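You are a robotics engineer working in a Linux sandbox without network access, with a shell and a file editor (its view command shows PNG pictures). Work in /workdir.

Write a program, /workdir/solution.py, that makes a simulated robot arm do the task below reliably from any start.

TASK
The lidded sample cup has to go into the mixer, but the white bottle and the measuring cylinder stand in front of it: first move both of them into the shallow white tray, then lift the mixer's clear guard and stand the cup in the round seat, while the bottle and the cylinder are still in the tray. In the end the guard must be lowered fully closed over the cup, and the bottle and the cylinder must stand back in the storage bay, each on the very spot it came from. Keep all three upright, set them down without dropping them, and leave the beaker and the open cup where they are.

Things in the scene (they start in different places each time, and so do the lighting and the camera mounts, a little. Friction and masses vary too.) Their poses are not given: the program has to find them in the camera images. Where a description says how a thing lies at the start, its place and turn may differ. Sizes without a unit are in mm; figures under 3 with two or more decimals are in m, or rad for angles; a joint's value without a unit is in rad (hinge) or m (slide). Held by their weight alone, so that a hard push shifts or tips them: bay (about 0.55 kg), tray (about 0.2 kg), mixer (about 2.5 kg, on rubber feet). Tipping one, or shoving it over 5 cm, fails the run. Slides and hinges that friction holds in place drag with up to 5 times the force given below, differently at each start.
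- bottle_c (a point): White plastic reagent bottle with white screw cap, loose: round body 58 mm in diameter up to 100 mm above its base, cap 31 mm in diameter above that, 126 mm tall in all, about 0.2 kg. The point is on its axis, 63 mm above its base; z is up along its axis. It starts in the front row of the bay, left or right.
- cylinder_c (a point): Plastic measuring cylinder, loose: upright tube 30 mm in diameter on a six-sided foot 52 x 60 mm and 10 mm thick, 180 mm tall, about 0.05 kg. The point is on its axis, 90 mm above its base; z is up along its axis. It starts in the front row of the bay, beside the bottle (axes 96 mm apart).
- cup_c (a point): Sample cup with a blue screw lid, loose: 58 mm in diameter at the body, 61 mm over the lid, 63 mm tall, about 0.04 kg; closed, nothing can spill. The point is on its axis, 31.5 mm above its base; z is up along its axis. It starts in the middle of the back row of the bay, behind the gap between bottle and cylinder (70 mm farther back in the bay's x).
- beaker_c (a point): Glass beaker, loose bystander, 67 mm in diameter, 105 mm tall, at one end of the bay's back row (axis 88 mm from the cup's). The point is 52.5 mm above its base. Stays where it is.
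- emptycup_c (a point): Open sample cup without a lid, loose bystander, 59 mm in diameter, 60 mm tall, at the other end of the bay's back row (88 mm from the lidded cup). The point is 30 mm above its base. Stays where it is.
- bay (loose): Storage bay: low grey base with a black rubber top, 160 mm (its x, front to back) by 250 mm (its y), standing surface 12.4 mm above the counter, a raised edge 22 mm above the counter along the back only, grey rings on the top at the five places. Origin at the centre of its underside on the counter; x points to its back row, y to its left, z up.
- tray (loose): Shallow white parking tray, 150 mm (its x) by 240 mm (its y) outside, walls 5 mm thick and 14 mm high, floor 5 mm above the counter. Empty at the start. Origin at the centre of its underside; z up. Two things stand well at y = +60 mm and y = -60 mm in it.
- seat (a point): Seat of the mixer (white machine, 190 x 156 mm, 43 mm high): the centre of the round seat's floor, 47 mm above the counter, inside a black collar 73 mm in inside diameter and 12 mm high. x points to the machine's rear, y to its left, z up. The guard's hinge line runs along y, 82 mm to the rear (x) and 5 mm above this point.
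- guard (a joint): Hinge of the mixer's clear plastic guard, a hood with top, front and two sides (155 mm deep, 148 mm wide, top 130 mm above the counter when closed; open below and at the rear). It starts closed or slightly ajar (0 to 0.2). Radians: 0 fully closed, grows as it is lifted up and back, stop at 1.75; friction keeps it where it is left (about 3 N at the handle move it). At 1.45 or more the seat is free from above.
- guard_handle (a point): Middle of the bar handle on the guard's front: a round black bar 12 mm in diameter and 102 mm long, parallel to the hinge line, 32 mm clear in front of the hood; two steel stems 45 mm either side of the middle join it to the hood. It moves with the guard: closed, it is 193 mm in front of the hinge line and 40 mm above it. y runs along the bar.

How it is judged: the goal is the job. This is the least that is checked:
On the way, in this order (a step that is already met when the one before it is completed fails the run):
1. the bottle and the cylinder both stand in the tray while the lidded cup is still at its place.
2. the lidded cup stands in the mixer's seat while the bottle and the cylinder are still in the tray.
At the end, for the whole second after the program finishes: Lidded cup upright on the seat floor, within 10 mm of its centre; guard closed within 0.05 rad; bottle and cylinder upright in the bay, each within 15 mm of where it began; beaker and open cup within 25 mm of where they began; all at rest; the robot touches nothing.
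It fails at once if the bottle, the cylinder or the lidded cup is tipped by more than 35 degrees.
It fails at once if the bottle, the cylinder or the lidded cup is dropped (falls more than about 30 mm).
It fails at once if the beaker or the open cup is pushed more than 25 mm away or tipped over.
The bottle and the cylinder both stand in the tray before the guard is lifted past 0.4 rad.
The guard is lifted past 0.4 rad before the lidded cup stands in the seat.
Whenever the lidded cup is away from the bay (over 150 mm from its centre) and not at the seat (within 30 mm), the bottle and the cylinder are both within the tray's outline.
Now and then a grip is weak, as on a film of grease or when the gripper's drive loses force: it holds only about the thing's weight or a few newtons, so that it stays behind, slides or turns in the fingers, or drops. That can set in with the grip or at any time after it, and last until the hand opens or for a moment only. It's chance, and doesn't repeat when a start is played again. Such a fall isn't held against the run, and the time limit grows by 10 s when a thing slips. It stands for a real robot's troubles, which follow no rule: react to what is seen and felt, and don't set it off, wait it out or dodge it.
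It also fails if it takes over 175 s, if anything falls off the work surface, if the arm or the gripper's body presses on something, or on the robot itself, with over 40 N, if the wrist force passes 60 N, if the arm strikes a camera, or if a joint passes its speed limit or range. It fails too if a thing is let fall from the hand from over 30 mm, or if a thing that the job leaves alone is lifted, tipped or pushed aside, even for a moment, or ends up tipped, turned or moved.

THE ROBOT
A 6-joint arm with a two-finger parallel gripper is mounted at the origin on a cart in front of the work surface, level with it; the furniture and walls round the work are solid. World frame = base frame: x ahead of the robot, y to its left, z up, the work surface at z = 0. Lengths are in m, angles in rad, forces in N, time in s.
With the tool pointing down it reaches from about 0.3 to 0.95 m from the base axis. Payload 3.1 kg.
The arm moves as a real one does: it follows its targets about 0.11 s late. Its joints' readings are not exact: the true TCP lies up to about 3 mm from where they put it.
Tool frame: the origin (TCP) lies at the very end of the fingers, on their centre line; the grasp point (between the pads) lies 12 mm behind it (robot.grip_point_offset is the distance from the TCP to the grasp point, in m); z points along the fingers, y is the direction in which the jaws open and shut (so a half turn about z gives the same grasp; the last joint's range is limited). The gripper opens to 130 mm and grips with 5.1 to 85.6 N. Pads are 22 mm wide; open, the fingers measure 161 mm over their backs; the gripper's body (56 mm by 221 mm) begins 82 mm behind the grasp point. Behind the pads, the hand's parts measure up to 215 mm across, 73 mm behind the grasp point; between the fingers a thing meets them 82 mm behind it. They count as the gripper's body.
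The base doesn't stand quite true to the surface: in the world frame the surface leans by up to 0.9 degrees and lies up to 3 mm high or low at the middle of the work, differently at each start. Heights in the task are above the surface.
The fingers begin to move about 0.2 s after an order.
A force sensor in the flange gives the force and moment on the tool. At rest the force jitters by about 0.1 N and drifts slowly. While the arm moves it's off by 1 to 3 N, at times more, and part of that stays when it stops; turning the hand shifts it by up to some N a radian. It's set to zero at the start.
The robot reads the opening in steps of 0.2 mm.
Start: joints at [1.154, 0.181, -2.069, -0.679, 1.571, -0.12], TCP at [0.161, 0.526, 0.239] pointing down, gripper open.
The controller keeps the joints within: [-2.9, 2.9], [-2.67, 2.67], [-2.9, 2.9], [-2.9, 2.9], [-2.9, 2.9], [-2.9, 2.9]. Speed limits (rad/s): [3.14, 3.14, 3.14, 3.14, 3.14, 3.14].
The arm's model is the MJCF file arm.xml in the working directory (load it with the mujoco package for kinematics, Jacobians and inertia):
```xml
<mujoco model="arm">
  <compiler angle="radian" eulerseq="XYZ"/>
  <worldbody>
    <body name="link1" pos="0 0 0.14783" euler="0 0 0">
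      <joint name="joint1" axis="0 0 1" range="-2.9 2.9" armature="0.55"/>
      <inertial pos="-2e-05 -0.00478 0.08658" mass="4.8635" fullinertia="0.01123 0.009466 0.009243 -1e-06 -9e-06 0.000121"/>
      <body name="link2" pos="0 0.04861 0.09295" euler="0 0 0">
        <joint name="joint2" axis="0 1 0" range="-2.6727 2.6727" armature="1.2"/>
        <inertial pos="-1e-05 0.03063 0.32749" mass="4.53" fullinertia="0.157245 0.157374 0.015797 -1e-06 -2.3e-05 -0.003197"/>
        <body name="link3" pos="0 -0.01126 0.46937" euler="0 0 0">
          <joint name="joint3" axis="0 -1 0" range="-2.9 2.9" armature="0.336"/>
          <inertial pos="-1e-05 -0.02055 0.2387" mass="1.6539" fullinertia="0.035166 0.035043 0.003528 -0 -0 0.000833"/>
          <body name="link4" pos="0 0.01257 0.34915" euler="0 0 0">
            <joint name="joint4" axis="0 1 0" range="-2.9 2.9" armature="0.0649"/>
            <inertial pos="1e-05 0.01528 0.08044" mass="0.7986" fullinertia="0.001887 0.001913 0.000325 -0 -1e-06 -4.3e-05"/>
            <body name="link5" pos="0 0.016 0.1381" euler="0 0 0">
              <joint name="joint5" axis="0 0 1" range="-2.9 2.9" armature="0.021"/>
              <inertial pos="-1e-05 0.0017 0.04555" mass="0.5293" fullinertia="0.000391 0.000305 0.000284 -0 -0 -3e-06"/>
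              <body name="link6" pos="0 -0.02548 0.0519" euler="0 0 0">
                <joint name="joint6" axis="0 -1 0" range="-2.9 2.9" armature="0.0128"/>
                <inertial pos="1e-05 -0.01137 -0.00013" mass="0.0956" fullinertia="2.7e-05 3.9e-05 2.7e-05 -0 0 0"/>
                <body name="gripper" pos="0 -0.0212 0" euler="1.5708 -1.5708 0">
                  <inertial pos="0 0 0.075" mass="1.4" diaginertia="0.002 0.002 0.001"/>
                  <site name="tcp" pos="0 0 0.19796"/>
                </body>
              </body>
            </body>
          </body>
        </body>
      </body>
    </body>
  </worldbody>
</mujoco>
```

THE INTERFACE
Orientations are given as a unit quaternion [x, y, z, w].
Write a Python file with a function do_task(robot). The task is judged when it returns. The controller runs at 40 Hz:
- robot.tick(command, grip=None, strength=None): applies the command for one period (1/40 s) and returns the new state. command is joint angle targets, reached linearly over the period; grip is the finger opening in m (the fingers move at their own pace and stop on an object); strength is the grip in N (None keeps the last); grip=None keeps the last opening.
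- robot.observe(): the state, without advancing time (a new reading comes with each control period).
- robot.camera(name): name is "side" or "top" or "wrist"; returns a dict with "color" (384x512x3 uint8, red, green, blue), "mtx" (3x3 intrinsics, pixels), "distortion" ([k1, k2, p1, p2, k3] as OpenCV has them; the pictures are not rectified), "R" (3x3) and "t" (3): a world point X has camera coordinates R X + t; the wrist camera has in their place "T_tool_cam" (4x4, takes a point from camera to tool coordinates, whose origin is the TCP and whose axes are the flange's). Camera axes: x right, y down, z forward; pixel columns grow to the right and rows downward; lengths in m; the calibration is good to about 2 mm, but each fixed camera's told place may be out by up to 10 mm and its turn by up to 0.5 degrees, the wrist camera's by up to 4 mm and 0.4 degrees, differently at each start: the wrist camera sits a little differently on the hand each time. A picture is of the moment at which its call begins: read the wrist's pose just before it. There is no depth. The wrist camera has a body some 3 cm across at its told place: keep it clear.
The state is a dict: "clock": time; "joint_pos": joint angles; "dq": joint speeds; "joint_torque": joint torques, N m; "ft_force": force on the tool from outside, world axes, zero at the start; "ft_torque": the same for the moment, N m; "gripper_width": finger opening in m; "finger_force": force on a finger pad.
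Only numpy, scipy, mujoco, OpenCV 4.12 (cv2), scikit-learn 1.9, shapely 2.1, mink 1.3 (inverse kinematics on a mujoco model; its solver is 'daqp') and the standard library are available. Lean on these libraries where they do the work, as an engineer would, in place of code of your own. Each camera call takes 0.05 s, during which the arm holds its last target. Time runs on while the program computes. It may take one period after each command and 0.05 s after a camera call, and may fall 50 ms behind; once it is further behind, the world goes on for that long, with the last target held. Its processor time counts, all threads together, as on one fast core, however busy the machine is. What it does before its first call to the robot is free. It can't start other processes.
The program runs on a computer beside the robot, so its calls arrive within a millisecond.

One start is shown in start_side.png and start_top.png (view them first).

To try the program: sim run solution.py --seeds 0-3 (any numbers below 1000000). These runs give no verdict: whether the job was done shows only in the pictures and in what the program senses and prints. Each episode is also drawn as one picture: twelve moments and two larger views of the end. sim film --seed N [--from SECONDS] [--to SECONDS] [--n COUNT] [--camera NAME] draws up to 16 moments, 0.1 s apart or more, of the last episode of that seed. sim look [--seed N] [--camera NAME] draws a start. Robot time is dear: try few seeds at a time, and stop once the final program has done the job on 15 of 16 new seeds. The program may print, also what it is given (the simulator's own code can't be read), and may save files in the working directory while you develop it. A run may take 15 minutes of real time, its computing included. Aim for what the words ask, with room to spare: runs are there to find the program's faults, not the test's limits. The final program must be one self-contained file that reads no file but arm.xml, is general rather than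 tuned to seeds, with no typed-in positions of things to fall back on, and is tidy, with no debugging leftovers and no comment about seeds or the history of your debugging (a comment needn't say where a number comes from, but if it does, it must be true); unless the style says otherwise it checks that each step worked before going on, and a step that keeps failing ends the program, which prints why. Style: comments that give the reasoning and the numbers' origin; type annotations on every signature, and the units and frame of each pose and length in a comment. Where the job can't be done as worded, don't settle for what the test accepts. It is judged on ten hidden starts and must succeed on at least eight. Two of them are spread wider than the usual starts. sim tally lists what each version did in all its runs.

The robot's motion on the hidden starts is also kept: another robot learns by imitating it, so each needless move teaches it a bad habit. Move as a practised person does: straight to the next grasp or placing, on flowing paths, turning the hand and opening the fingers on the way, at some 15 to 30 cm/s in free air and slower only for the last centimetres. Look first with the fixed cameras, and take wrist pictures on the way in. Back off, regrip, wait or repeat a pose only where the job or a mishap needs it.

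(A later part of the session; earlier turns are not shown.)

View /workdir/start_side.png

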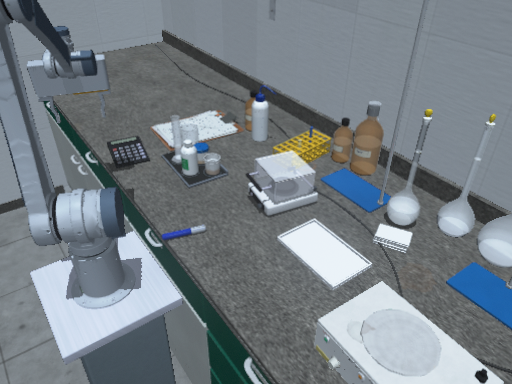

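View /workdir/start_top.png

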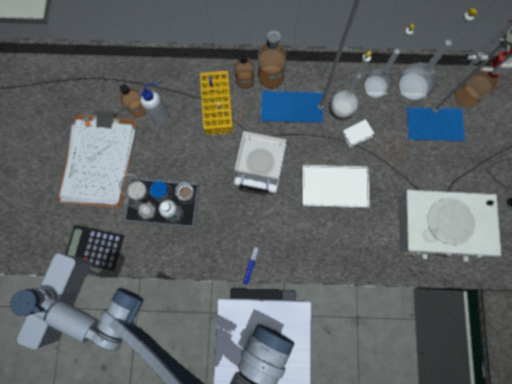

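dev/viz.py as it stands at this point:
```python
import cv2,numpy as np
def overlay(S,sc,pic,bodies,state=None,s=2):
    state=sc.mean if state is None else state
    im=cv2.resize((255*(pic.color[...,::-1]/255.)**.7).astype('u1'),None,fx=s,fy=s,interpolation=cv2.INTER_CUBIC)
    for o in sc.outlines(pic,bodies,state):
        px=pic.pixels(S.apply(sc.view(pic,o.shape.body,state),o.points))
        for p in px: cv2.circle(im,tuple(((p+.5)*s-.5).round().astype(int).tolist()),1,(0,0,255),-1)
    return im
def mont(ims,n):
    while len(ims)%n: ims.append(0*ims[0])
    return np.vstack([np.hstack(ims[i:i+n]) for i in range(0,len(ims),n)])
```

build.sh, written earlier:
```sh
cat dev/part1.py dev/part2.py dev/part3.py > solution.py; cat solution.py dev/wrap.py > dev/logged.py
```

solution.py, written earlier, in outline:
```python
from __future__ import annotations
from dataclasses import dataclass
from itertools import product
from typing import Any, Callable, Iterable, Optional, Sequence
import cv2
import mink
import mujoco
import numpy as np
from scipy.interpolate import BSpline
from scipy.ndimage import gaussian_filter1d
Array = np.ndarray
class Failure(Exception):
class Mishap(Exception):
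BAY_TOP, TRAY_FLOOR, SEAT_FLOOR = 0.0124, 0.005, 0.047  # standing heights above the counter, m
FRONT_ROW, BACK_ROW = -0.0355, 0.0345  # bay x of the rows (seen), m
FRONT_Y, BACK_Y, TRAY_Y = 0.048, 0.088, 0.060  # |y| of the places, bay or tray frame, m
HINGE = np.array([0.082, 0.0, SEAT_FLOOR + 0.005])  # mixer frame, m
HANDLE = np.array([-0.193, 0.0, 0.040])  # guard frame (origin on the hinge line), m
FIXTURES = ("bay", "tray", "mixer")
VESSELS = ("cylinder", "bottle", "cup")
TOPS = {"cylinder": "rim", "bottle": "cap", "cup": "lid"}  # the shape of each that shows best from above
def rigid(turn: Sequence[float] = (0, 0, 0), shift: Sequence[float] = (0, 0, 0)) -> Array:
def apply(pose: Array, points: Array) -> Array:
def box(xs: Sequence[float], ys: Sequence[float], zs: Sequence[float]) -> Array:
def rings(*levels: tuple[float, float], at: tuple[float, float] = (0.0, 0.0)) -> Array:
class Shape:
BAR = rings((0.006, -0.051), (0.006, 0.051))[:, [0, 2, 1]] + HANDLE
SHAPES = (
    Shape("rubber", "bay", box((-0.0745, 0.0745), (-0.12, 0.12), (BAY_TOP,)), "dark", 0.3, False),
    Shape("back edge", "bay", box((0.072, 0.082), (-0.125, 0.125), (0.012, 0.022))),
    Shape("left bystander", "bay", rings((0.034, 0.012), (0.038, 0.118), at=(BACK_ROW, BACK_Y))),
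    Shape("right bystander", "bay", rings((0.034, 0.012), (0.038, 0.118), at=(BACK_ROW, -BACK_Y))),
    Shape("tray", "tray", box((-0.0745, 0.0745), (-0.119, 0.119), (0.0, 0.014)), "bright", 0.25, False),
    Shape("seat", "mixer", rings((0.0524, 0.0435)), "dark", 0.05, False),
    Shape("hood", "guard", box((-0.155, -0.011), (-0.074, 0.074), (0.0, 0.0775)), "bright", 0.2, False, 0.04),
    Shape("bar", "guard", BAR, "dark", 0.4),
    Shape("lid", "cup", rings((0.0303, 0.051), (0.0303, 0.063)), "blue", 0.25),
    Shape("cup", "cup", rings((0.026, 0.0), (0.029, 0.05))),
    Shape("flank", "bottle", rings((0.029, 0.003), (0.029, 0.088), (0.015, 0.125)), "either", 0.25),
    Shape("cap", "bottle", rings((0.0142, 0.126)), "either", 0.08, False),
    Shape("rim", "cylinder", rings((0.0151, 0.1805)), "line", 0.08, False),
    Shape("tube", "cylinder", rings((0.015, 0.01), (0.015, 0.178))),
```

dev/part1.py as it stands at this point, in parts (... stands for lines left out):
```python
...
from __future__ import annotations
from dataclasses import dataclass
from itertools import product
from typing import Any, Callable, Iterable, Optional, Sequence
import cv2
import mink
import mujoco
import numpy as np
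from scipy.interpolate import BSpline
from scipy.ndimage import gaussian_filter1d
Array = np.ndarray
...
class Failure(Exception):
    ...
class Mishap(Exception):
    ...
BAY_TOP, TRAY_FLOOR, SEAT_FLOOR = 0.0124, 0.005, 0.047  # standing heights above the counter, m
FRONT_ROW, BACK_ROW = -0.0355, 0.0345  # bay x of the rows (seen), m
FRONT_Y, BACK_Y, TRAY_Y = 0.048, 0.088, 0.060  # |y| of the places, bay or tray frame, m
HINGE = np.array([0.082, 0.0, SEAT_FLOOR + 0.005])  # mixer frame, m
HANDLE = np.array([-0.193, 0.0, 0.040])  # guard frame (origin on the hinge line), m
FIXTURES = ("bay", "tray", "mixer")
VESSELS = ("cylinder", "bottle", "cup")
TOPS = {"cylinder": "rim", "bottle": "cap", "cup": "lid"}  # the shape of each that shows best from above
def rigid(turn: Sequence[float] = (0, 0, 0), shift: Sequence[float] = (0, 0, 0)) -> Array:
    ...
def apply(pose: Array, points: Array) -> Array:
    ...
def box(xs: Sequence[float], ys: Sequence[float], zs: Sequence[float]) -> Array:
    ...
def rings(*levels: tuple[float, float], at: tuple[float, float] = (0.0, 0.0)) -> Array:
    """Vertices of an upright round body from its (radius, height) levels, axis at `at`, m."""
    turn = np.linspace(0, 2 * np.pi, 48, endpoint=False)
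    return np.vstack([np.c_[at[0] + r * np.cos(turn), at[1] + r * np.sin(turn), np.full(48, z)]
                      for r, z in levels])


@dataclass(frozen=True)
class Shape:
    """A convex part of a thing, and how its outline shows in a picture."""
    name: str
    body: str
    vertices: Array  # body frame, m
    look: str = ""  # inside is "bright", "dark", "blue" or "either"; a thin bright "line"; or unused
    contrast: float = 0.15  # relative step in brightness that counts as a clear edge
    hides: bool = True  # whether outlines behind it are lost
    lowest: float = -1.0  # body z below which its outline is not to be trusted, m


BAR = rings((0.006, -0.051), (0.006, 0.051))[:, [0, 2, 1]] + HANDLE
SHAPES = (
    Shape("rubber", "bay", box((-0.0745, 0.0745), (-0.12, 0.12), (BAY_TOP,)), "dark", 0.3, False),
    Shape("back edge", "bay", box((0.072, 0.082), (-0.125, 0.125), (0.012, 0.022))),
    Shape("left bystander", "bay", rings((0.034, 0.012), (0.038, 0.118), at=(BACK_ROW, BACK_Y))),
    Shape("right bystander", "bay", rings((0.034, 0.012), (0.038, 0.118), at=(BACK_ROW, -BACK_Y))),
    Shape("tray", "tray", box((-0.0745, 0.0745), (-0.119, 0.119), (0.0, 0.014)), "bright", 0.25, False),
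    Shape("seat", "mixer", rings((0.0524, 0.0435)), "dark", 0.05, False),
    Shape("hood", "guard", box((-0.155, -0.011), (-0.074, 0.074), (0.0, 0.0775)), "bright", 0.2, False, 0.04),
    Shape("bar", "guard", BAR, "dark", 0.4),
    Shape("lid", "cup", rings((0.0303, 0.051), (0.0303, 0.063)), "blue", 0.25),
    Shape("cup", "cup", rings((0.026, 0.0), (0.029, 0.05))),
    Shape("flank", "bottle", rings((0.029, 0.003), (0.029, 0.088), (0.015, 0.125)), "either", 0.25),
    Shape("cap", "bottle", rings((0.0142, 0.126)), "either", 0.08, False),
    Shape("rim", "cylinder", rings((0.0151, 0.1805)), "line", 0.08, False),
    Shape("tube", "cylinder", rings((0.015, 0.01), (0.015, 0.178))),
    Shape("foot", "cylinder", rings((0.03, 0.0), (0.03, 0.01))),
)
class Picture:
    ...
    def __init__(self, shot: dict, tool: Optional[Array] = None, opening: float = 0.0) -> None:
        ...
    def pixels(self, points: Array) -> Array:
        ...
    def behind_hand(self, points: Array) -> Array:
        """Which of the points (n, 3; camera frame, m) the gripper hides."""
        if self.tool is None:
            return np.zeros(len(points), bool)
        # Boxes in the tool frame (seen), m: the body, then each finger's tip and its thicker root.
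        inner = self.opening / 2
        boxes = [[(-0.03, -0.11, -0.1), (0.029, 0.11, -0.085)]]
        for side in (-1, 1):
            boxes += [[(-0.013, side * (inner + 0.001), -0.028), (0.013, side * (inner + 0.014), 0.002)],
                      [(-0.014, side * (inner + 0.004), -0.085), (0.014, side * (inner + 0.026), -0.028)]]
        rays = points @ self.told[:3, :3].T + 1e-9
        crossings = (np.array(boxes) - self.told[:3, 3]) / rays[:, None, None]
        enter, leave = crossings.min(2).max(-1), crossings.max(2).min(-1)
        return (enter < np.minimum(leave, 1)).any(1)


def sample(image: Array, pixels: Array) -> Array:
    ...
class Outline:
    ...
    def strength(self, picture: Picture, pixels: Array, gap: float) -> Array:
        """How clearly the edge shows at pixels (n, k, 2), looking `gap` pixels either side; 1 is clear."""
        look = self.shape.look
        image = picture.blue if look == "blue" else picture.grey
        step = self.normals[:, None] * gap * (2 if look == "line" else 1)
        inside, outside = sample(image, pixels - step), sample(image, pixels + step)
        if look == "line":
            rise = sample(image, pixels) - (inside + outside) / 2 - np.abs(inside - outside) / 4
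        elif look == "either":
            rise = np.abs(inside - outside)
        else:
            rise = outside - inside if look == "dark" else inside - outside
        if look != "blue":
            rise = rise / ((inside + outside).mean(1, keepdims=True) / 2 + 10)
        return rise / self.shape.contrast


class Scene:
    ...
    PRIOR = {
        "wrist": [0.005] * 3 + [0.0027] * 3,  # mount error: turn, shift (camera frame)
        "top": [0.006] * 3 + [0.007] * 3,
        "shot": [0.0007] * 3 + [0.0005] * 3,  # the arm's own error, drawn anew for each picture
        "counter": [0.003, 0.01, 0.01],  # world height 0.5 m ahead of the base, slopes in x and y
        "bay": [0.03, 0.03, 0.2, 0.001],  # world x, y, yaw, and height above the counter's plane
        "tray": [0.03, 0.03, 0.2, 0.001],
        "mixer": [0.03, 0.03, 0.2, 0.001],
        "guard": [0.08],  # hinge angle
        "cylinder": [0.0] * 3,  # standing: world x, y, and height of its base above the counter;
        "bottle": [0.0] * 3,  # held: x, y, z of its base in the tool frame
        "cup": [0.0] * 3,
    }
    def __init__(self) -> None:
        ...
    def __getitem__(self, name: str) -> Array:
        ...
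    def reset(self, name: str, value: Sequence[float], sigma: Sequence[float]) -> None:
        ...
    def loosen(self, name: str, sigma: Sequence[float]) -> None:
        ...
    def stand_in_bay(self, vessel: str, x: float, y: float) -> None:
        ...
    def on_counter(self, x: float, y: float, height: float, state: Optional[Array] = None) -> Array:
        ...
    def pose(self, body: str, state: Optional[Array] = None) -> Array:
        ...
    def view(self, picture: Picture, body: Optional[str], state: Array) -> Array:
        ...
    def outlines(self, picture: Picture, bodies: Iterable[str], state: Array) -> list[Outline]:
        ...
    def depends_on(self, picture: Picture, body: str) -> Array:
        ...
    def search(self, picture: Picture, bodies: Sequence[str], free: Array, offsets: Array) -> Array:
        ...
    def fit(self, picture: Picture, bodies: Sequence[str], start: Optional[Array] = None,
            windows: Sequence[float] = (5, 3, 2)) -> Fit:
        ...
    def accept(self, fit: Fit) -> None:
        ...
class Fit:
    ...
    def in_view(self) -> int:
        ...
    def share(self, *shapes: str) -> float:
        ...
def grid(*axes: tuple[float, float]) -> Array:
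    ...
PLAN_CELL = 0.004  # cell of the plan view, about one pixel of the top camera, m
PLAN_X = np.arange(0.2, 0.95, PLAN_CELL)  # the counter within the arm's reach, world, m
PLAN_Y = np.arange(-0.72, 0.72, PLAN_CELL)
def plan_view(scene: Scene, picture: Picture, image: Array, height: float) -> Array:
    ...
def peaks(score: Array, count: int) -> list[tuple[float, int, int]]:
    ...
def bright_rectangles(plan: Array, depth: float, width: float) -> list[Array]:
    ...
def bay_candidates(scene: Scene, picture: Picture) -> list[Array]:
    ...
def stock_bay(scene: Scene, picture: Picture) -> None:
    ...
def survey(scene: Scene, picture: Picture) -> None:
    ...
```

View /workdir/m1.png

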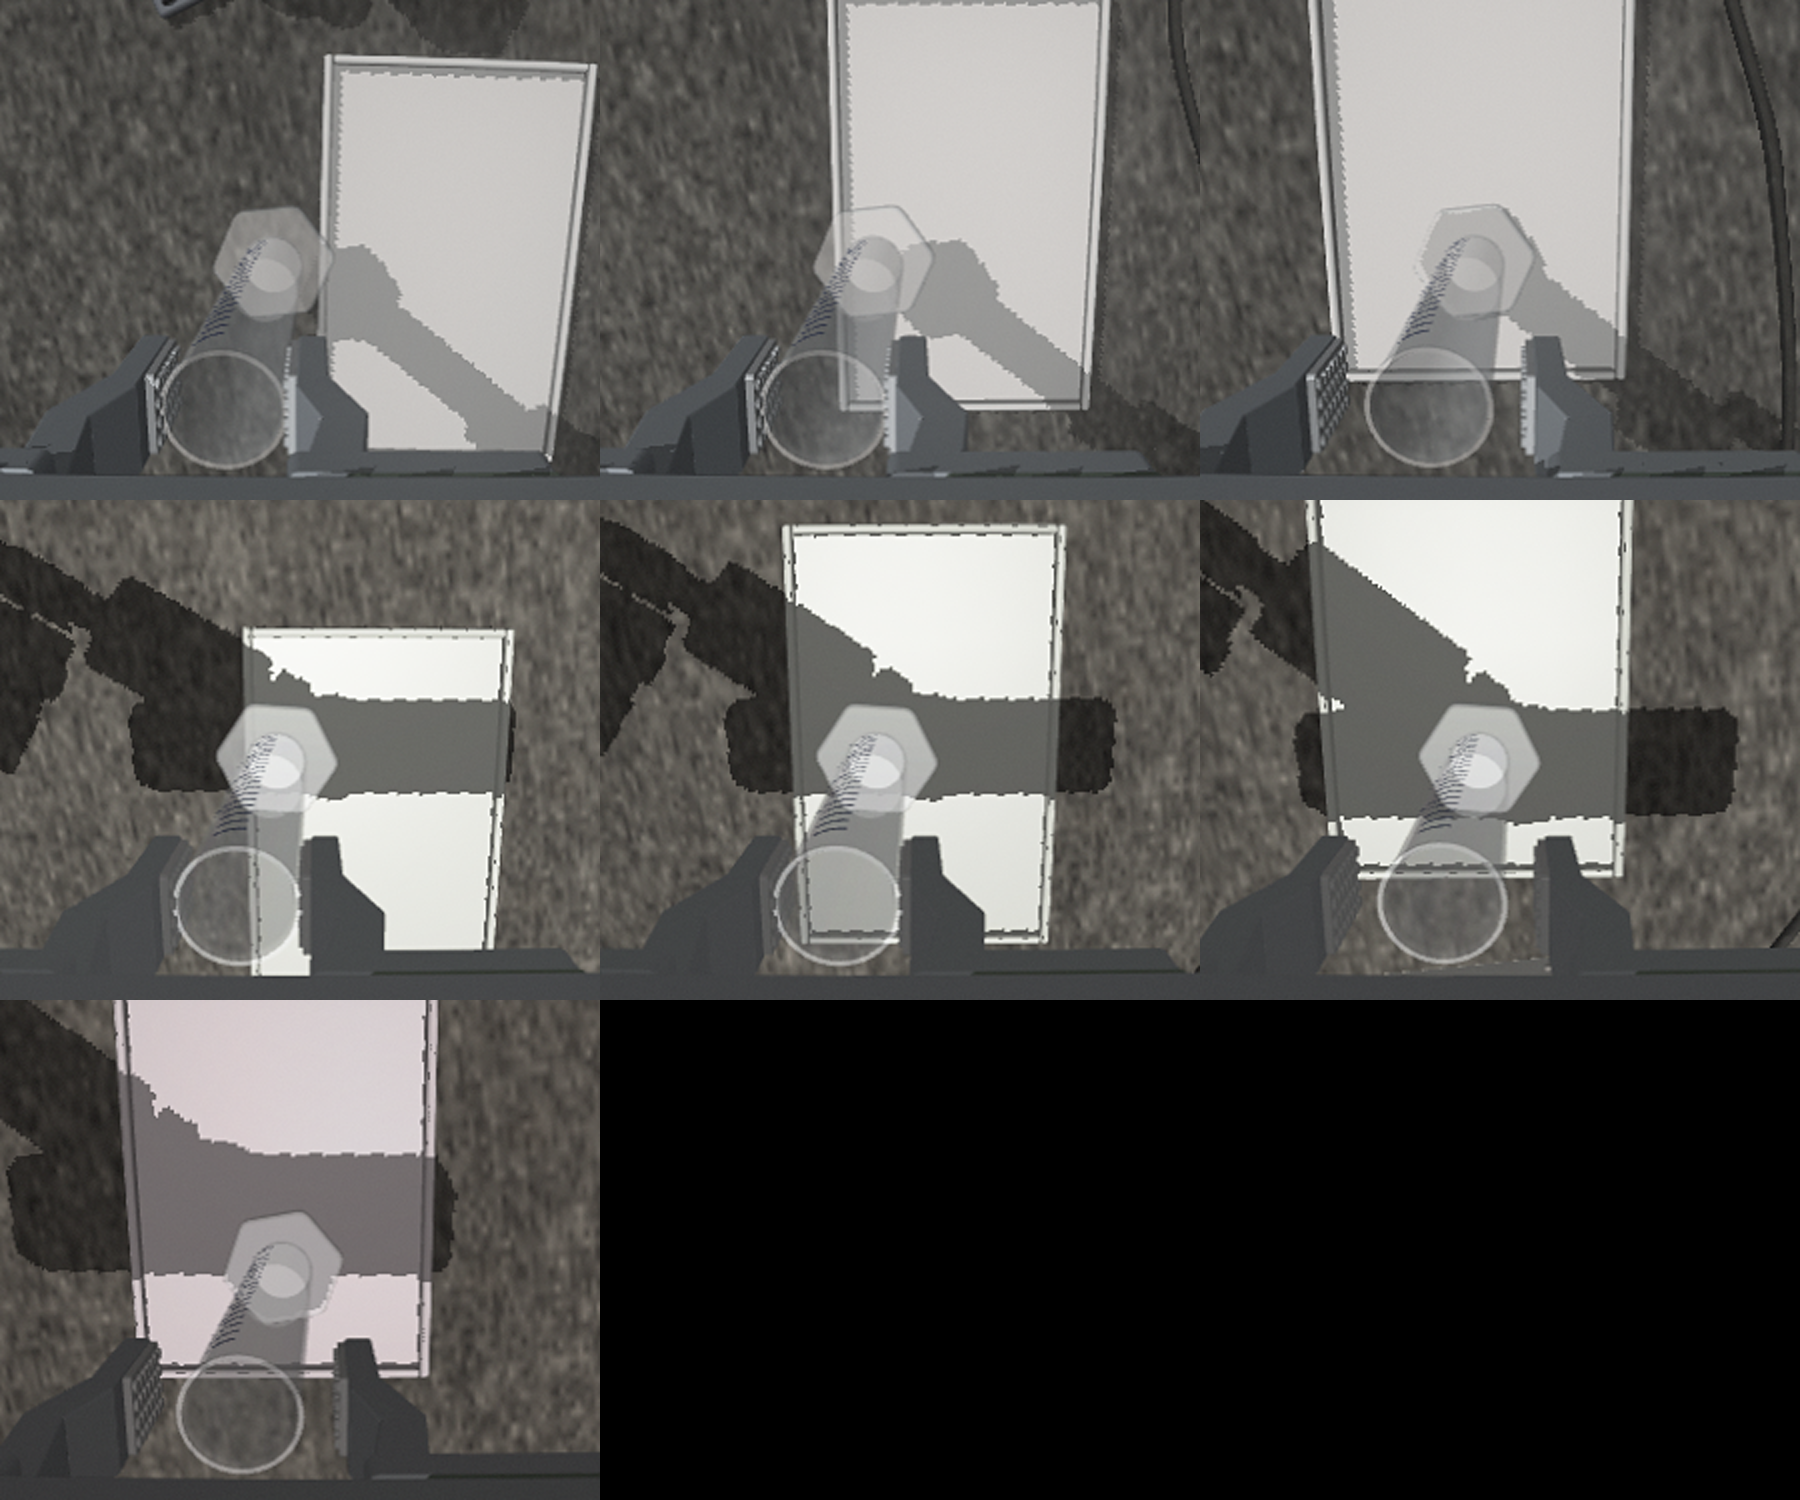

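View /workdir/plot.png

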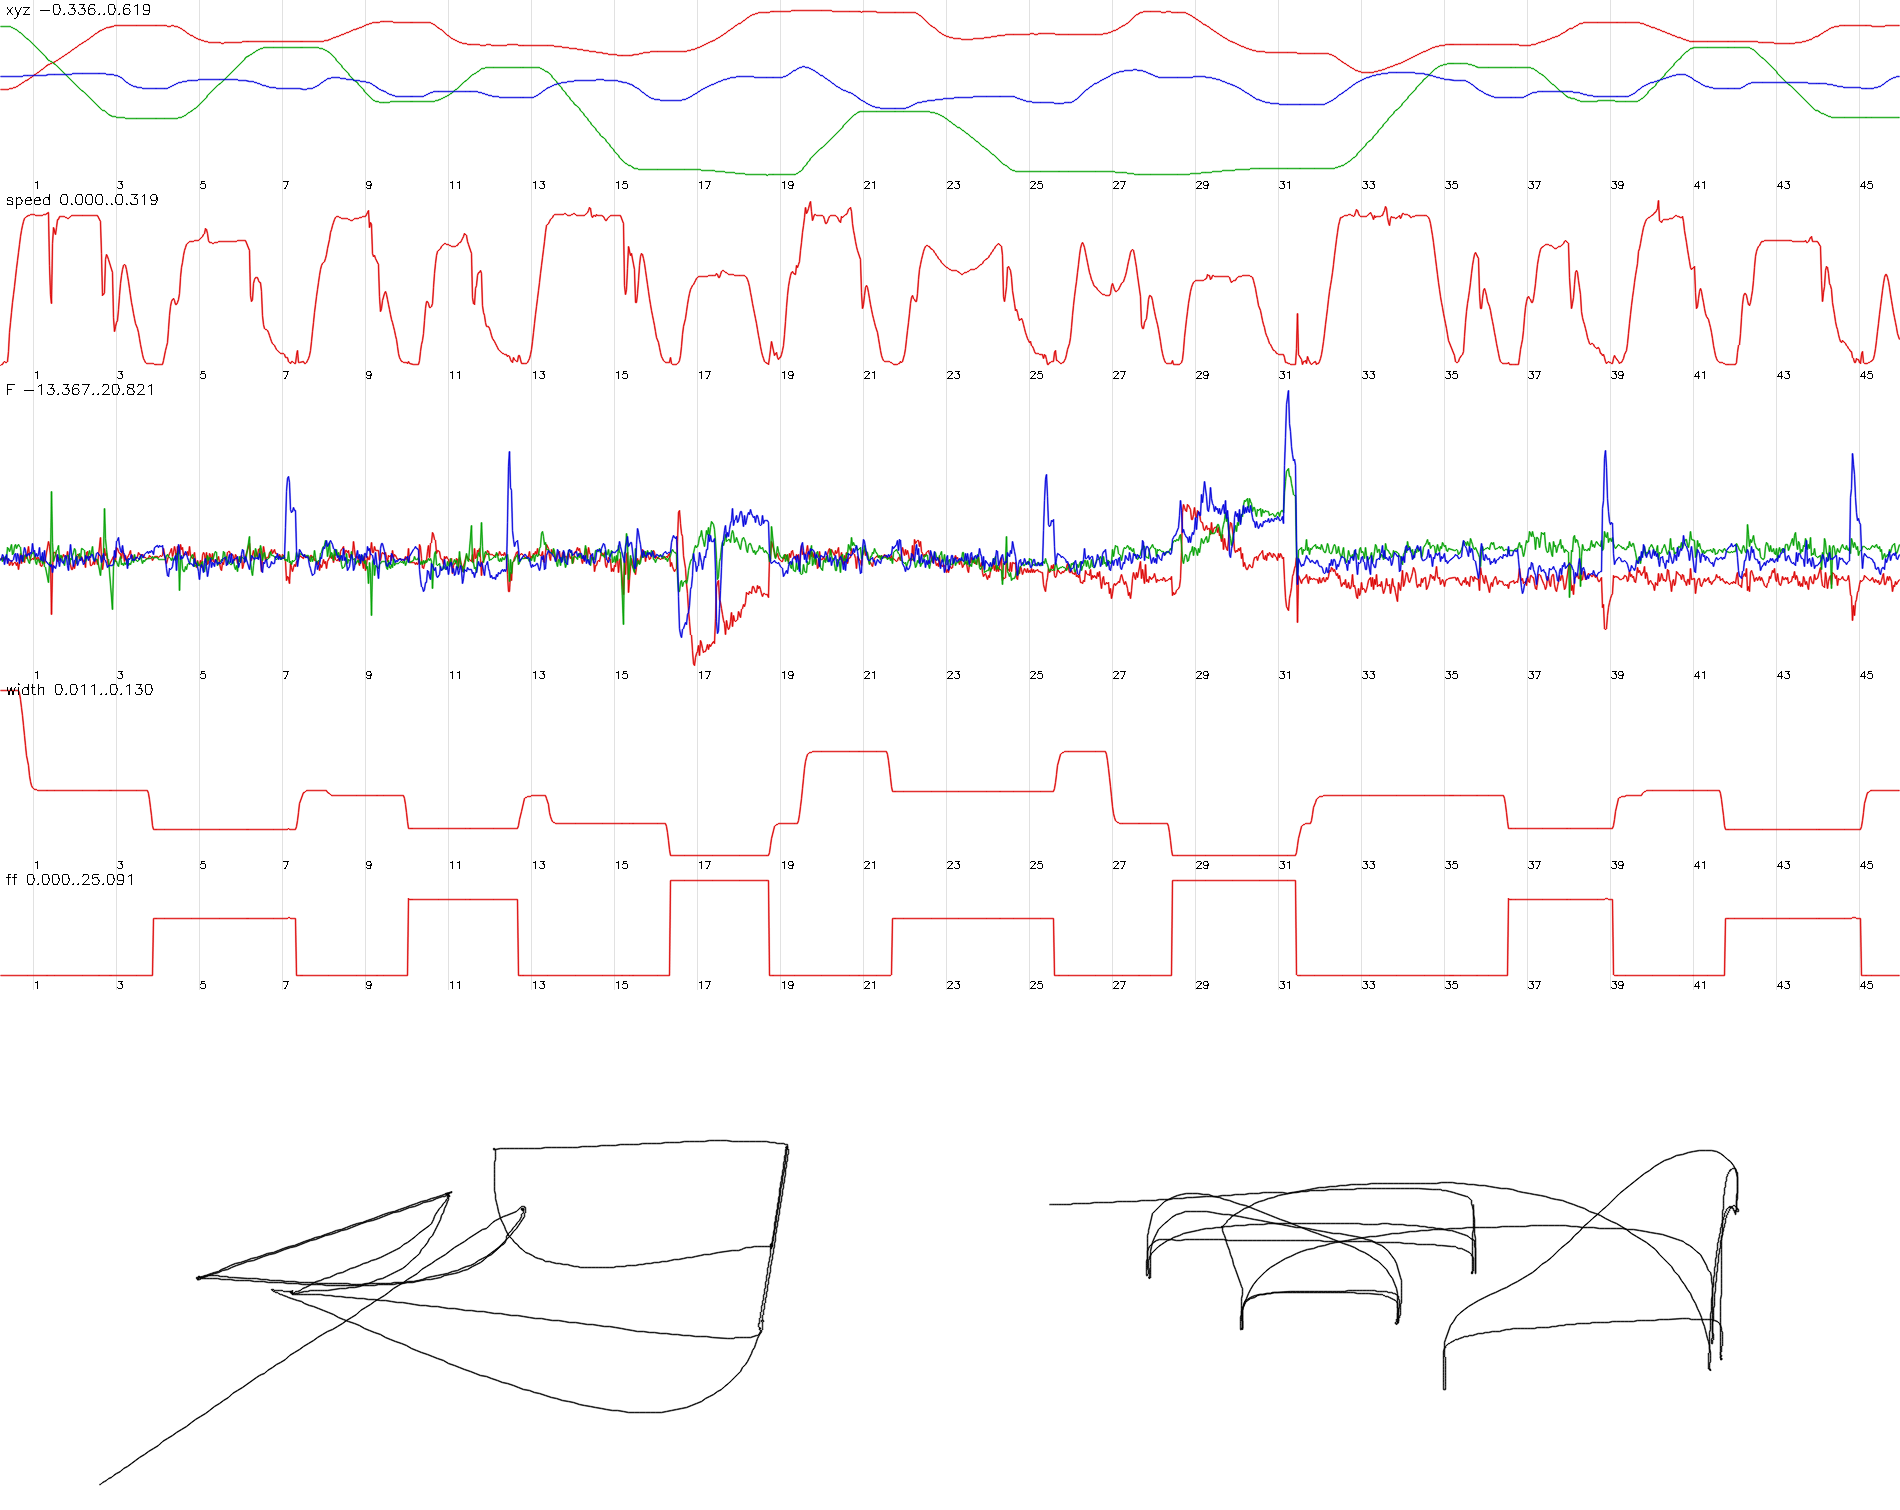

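```bash
cd /workdir; python - <<E
import pickle,cv2,numpy as np
ims=[]
for f,ts in (('35c8_15165',(1.9,7.8)),('a18c_15144',(8.8,)),('ef7e_15198',(38.2,)),('e603_15147',(40.9,2.8))):
    S=pickle.load(open(f'data/run_{f}.pkl','rb'))['shots']
    for t0 in ts:
        c=min(S,key=lambda s:abs(s[1]-t0))[2];ims.append(cv2.resize(c['color'][100:300,130:330,::-1],None,fx=3,fy=3,interpolation=cv2.INTER_CUBIC))
cv2.imwrite('m1.png',np.vstack([np.hstack(ims[i:i+3]) for i in range(0,len(ims),3)]))
E
```

View /workdir/m1.png

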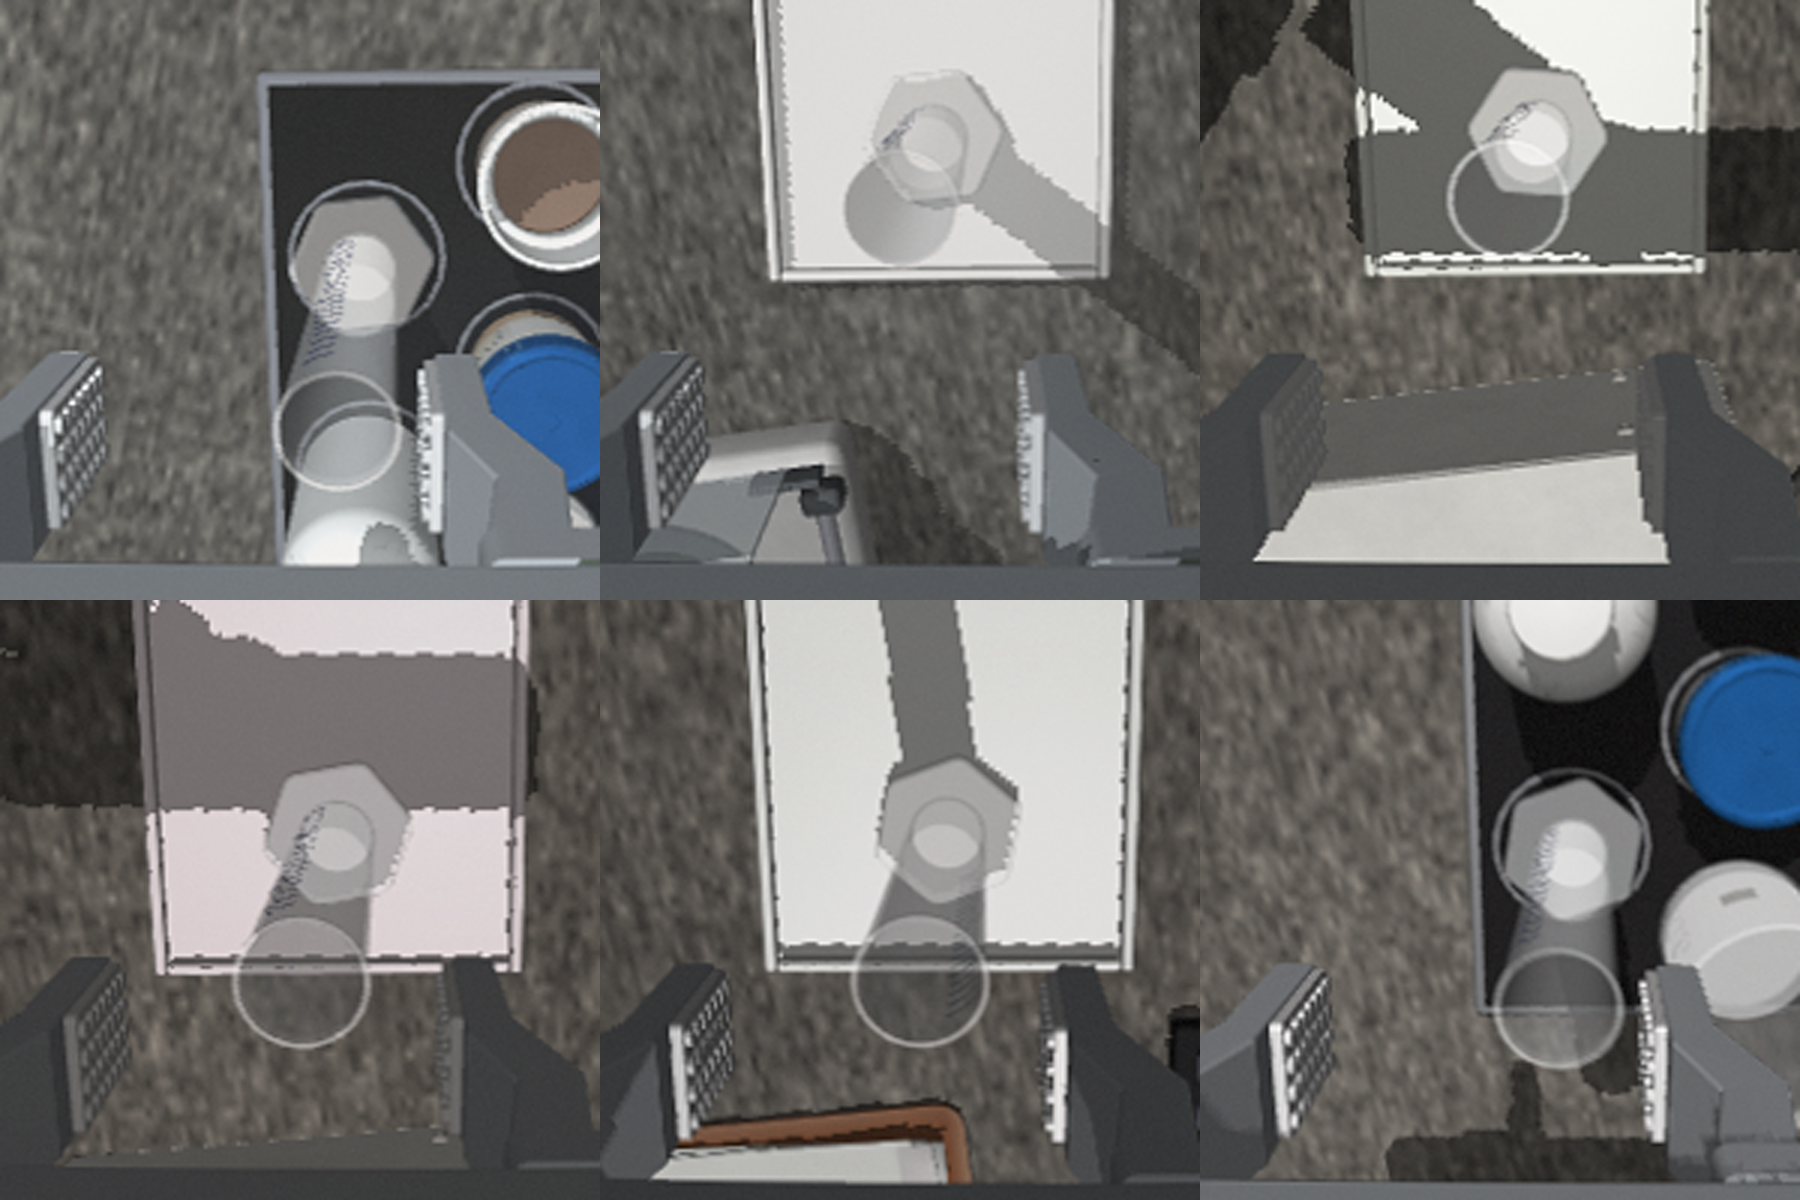

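```bash
cd /workdir; cat > dev/ed.py <<'E'
class F:
    def __init__(s,p): s.p=p; s.s=open(p).read()
    def __call__(s,a,b):
        assert s.s.count(a)==1,(s.s.count(a),a); s.s=s.s.replace(a,b); open(s.p,'w').write(s.s)
    def span(s,a,b,new):
        i=s.s.index(a);j=s.s.index(b,i); s.s=s.s[:i]+new+s.s[j:]; open(s.p,'w').write(s.s)
E
python - <<'E'
import sys;sys.path.insert(0,'dev')
from ed import F
r=F('dev/part1.py')
r.span("        # Boxes in the tool frame","        rays =",'''        # Boxes in the tool frame (seen), m: the body, then each finger's tip, its root and its slide.
        inner = self.opening / 2
        boxes = [[(-0.03, -0.11, -0.15), (0.03, 0.11, -0.109)]]
        for side in (-1, 1):
            boxes += [[(-0.012, side * (inner + 0.001), -0.028), (0.012, side * (inner + 0.012), 0.001)],
                      [(-0.012, side * (inner + 0.003), -0.085), (0.012, side * (inner + 0.02), -0.028)],
                      [(-0.019, side * (inner + 0.003), -0.109), (0.019, side * (inner + 0.05), -0.085)]]
''')
r.span('''        step = self.normals[:, None] * gap''',"        return rise /",'''        step = self.normals[:, None] * gap
        inside, outside = sample(image, pixels - step), sample(image, pixels + step)
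        if look == "blue":
            return (inside - outside) / self.shape.contrast
        if look == "line":
            # Clear plastic shows as a bright line on a dark ground, but as a shade on a white one.
            beside = sample(image, pixels - 2 * step), sample(image, pixels + 2 * step)
            ridge = sample(image, pixels) - (beside[0] + beside[1]) / 2 - np.abs(beside[0] - beside[1]) / 4
            return np.where(inside > 135, np.maximum(ridge, 0.7 * (outside - inside)) * 1.8, ridge) / 255 / self.shape.contrast
        rise = {"bright": inside - outside, "dark": outside - inside, "either": np.abs(inside - outside)}[look]
        rise = rise / ((inside + outside).mean(1, keepdims=True) / 2 + 10)
''')
r('"line", 0.08','"line", 0.06')
E
sh dev/build.sh
cat > dev/t3.py <<'E'
import sys;sys.path[:0]=['dev','.']
import solution as S,pickle,numpy as np,cv2,glob
from viz import *
np.set_printoptions(precision=2,suppress=True,linewidth=220)
rng=np.random.default_rng(0)
for fn in sorted(glob.glob('data/run*')):
  R=pickle.load(open(fn,'rb'));done=set()
  for f in R['fits']:
    n,t,c=R['shots'][f['shot']]
    if n!='wrist' or f['shot'] in done: continue
    done.add(f['shot']);p=S.Picture(c,f['tool'],f['opening'])
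    for v in sys.argv[1:]:
        sc=S.Scene();sc.mean=f['before'].copy();sc.cov=f['cov'].copy();sc.held=f['held']
        if sc.held==v: continue
        here=sc[v].copy()
        if len(f['bodies'])==1 and f['bodies'][0]==v: here[:2]+=.04
        def go(x,reach):
            sc.reset(v,x,[.02,.02,.004]);r=sc.fit(p,[v],sc.search(p,[v],sc.slot[v][:2],S.grid((reach,.0013),(reach,.0013))));return r
        sc.reset(v,here,[.02,.02,.004])
        if not any(o.shape.name==S.TOPS[v] and len(o.points)>25 for o in sc.outlines(p,[v],sc.mean)): continue
        r=go(here,.02);false=[]
        for g in S.grid((.1,.05),(.1,.05)):
            if np.abs(g).max()<.01: continue
            q=go(here+[*g,0],.026)
            if np.linalg.norm((q.state-r.state)[sc.slot[v]][:2])>.01 and q.matched.get(S.TOPS[v],(0,0))[1]>40: false.append((q.share(S.TOPS[v]),q.share()))
        print(fn[9:13],f'{t:5.1f}',v,r.matched,(r.state[sc.slot[v]]-here)*1e3,'false',np.max(false,0) if false else None)
E
python dev/t3.py cylinder bottle cup
```

```text
35c8   1.6 cup {'lid': (26, 27)} [ -0.57 -11.04  -0.33] false [0. 0.]
35c8   1.9 cylinder {'rim': (64, 64)} [ -4.18 -12.23   1.44] false [0.97 0.97]
35c8   1.9 cup {'lid': (31, 31)} [ -0.77 -11.1   -0.53] false [0.02 0.02]
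35c8   3.0 cup {'lid': (40, 40)} [ 0.51 -0.62 -1.79] false [0.08 0.08]
35c8   6.8 cylinder {'rim': (62, 64)} [-3.54  0.   -0.14] false [0.4 0.4]
35c8   7.8 cylinder {'rim': (50, 64)} [-3.87 -0.4  -4.7 ] false [0.52 0.52]
35c8   8.2 cylinder {'rim': (55, 64)} [-3.65 -0.05 -5.41] false [0.41 0.41]
35c8   8.6 cylinder {'rim': (54, 64)} [-3.49  0.11 -5.25] false [0.54 0.54]
a18c   1.2 cup {'lid': (46, 48)} [ 6.84  5.5  -1.21] false [0.05 0.05]
a18c   1.5 cylinder {'rim': (62, 64)} [-2.71  0.22  1.05] false [0.88 0.88]
a18c   1.5 cup {'lid': (43, 43)} [ 0.9  -1.57 -1.97] false [0.04 0.04]
a18c   2.6 cup {'lid': (39, 40)} [ 0.61 -0.98 -2.34] false [0.04 0.04]
a18c   7.8 cylinder {'rim': (64, 64)} [ 0.19  2.32 -0.71] false [0.45 0.45]
a18c   8.8 cylinder {'rim': (56, 64)} [-1.29  3.05  0.74] false [0.55 0.55]
a18c  11.5 bottle {'flank': (55, 64), 'cap': (60, 64)} [ 0.4  -0.06  1.77] false [0.72 0.51]
a18c  11.5 cup {'lid': (64, 64)} [ 0.01 -0.65 -1.7 ] false [0.04 0.04]
a18c  12.4 cup {'lid': (64, 64)} [ 0.44  0.03 -1.81] false [0.06 0.06]
a18c  16.6 bottle {'flank': (23, 51), 'cap': (60, 64)} [-1.03  1.08 -0.55] false [0.55 0.35]
a18c  23.7 cup {'lid': (56, 56)} [ 0.31 -0.02 -0.74] false [0.05 0.05]
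a18c  28.6 cup {'lid': (46, 46)} [-0.67 -0.87 -4.41] false [0.02 0.02]
a18c  30.5 cup {'lid': (63, 64)} [-1.88 -0.05 -6.69] false [0.06 0.06]
a18c  34.4 cup {'lid': (0, 57)} [0. 0. 0.] false [0. 0.]
a18c  35.9 bottle {'flank': (31, 56), 'cap': (62, 64)} [ 0.13 -0.52 -1.05] false [0.56 0.34]
a18c  40.8 bottle {'flank': (35, 51), 'cap': (57, 64)} [-0.96 -0.73  0.78] false [0.59 0.37]
a18c  43.6 cylinder {'rim': (64, 64)} [ 0.27 -0.08 -0.09] false [0.69 0.69]
a18c  49.4 cylinder {'rim': (64, 64)} [-1.32 -2.62 -0.05] false [0.85 0.85]
e603   2.5 bottle {'flank': (63, 64), 'cap': (64, 64)} [-3.58 -8.65 -3.9 ] false [0.66 0.59]
e603   2.5 cup {'lid': (58, 58)} [-2.87 -6.67 -3.4 ] false [0.16 0.16]
e603   2.8 cylinder {'rim': (64, 64)} [-0.72 -0.86  0.96] false [0.95 0.95]
e603   2.8 bottle {'flank': (64, 64), 'cap': (59, 64)} [-0.66  0.22 -1.95] false [0.69 0.58]
e603   2.8 cup {'lid': (63, 64)} [-0.63  0.41  0.14] false [0.11 0.11]
e603   3.9 bottle {'flank': (60, 64), 'cap': (63, 64)} [-0.93  1.15 -0.5 ] false [0.58 0.39]
e603   3.9 cup {'lid': (64, 64)} [-1.01  1.17  0.27] false [0.03 0.03]
e603   7.4 cylinder {'rim': (59, 64)} [-3.17 -0.97 -0.5 ] false [0.39 0.39]
e603   9.2 bottle {'flank': (60, 64), 'cap': (64, 64)} [-1.13  0.33  0.37] false [0.7  0.53]
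e603   9.2 cup {'lid': (38, 38)} [-0.89 -0.21 -2.11] false [0.12 0.12]
e603  10.1 cup {'lid': (41, 41)} [-0.43  0.42 -0.82] false [0.16 0.16]
e603  12.8 bottle {'flank': (45, 50), 'cap': (63, 64)} [-1.09 -0.61  0.54] false [0.66 0.33]
e603  20.9 cup {'lid': (58, 58)} [-0.23  1.19 -0.51] false [0.08 0.08]
e603  25.7 cup {'lid': (43, 44)} [-1.    0.06 -3.99] false [0.03 0.03]
e603  27.6 cup {'lid': (63, 64)} [-0.22  0.85 -6.76] false [0.05 0.05]
e603  31.5 cup {'lid': (0, 29)} [0. 0. 0.] false [0. 0.]
e603  35.1 bottle {'flank': (63, 64), 'cap': (64, 64)} [-0.01 -0.59 -1.78] false [0.72 0.46]
e603  35.7 bottle {'flank': (61, 64), 'cap': (63, 64)} [-0.16 -0.09  0.07] false [0.67 0.46]
e603  39.1 bottle {'flank': (46, 53), 'cap': (59, 64)} [-2.29 -1.22  2.1 ] false [0.55 0.43]
e603  40.9 cylinder {'rim': (61, 64)} [1.08 0.8  0.13] false [0.62 0.62]
e603  45.1 cylinder {'rim': (64, 64)} [-1.8  -0.02  2.45] false [0.84 0.84]
ef7e   2.4 cylinder {'rim': (63, 64)} [ 0.09 -0.44  0.62] false [0.7 0.7]
ef7e   2.4 cup {'lid': (32, 32)} [ 1.25 -0.39 -1.1 ] false [0.02 0.02]
ef7e   3.5 cup {'lid': (40, 40)} [ 0.07 -0.52 -2.08] false [0. 0.]
ef7e   6.9 cylinder {'rim': (64, 64)} [-2.49  0.6   1.37] false [0.33 0.33]
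ef7e   8.7 bottle {'flank': (58, 64), 'cap': (56, 64)} [-1.47 -1.71  0.61] false [0.67 0.45]
ef7e   8.7 cup {'lid': (63, 64)} [-0.55 -0.26 -2.65] false [0.04 0.04]
ef7e   9.5 cup {'lid': (64, 64)} [ 0.26 -0.21 -2.33] false [0.04 0.04]
ef7e  12.0 bottle {'flank': (49, 51), 'cap': (61, 64)} [-1.39  0.48  0.56] false [0.61 0.38]
ef7e  19.7 cup {'lid': (55, 55)} [ 0.35  0.27 -1.79] false [0.05 0.05]
ef7e  24.4 cup {'lid': (43, 45)} [ 0.9  -0.62 -4.78] false [0.03 0.03]
ef7e  26.3 cup {'lid': (64, 64)} [-0.64 -0.91 -7.03] false [0.04 0.04]
ef7e  30.1 cup {'lid': (0, 58)} [0. 0. 0.] false [0. 0.]
ef7e  33.1 bottle {'flank': (55, 57), 'cap': (59, 64)} [0.19 0.48 2.24] false [0.69 0.46]
ef7e  36.4 bottle {'flank': (45, 52), 'cap': (63, 64)} [-1.41  0.53 -0.12] false [0.63 0.42]
ef7e  38.2 cylinder {'rim': (62, 64)} [-0.05 -0.24  0.16] false [0.64 0.64]
ef7e  42.5 cylinder {'rim': (64, 64)} [-1.98  1.2   2.26] false [0.92 0.92]
```

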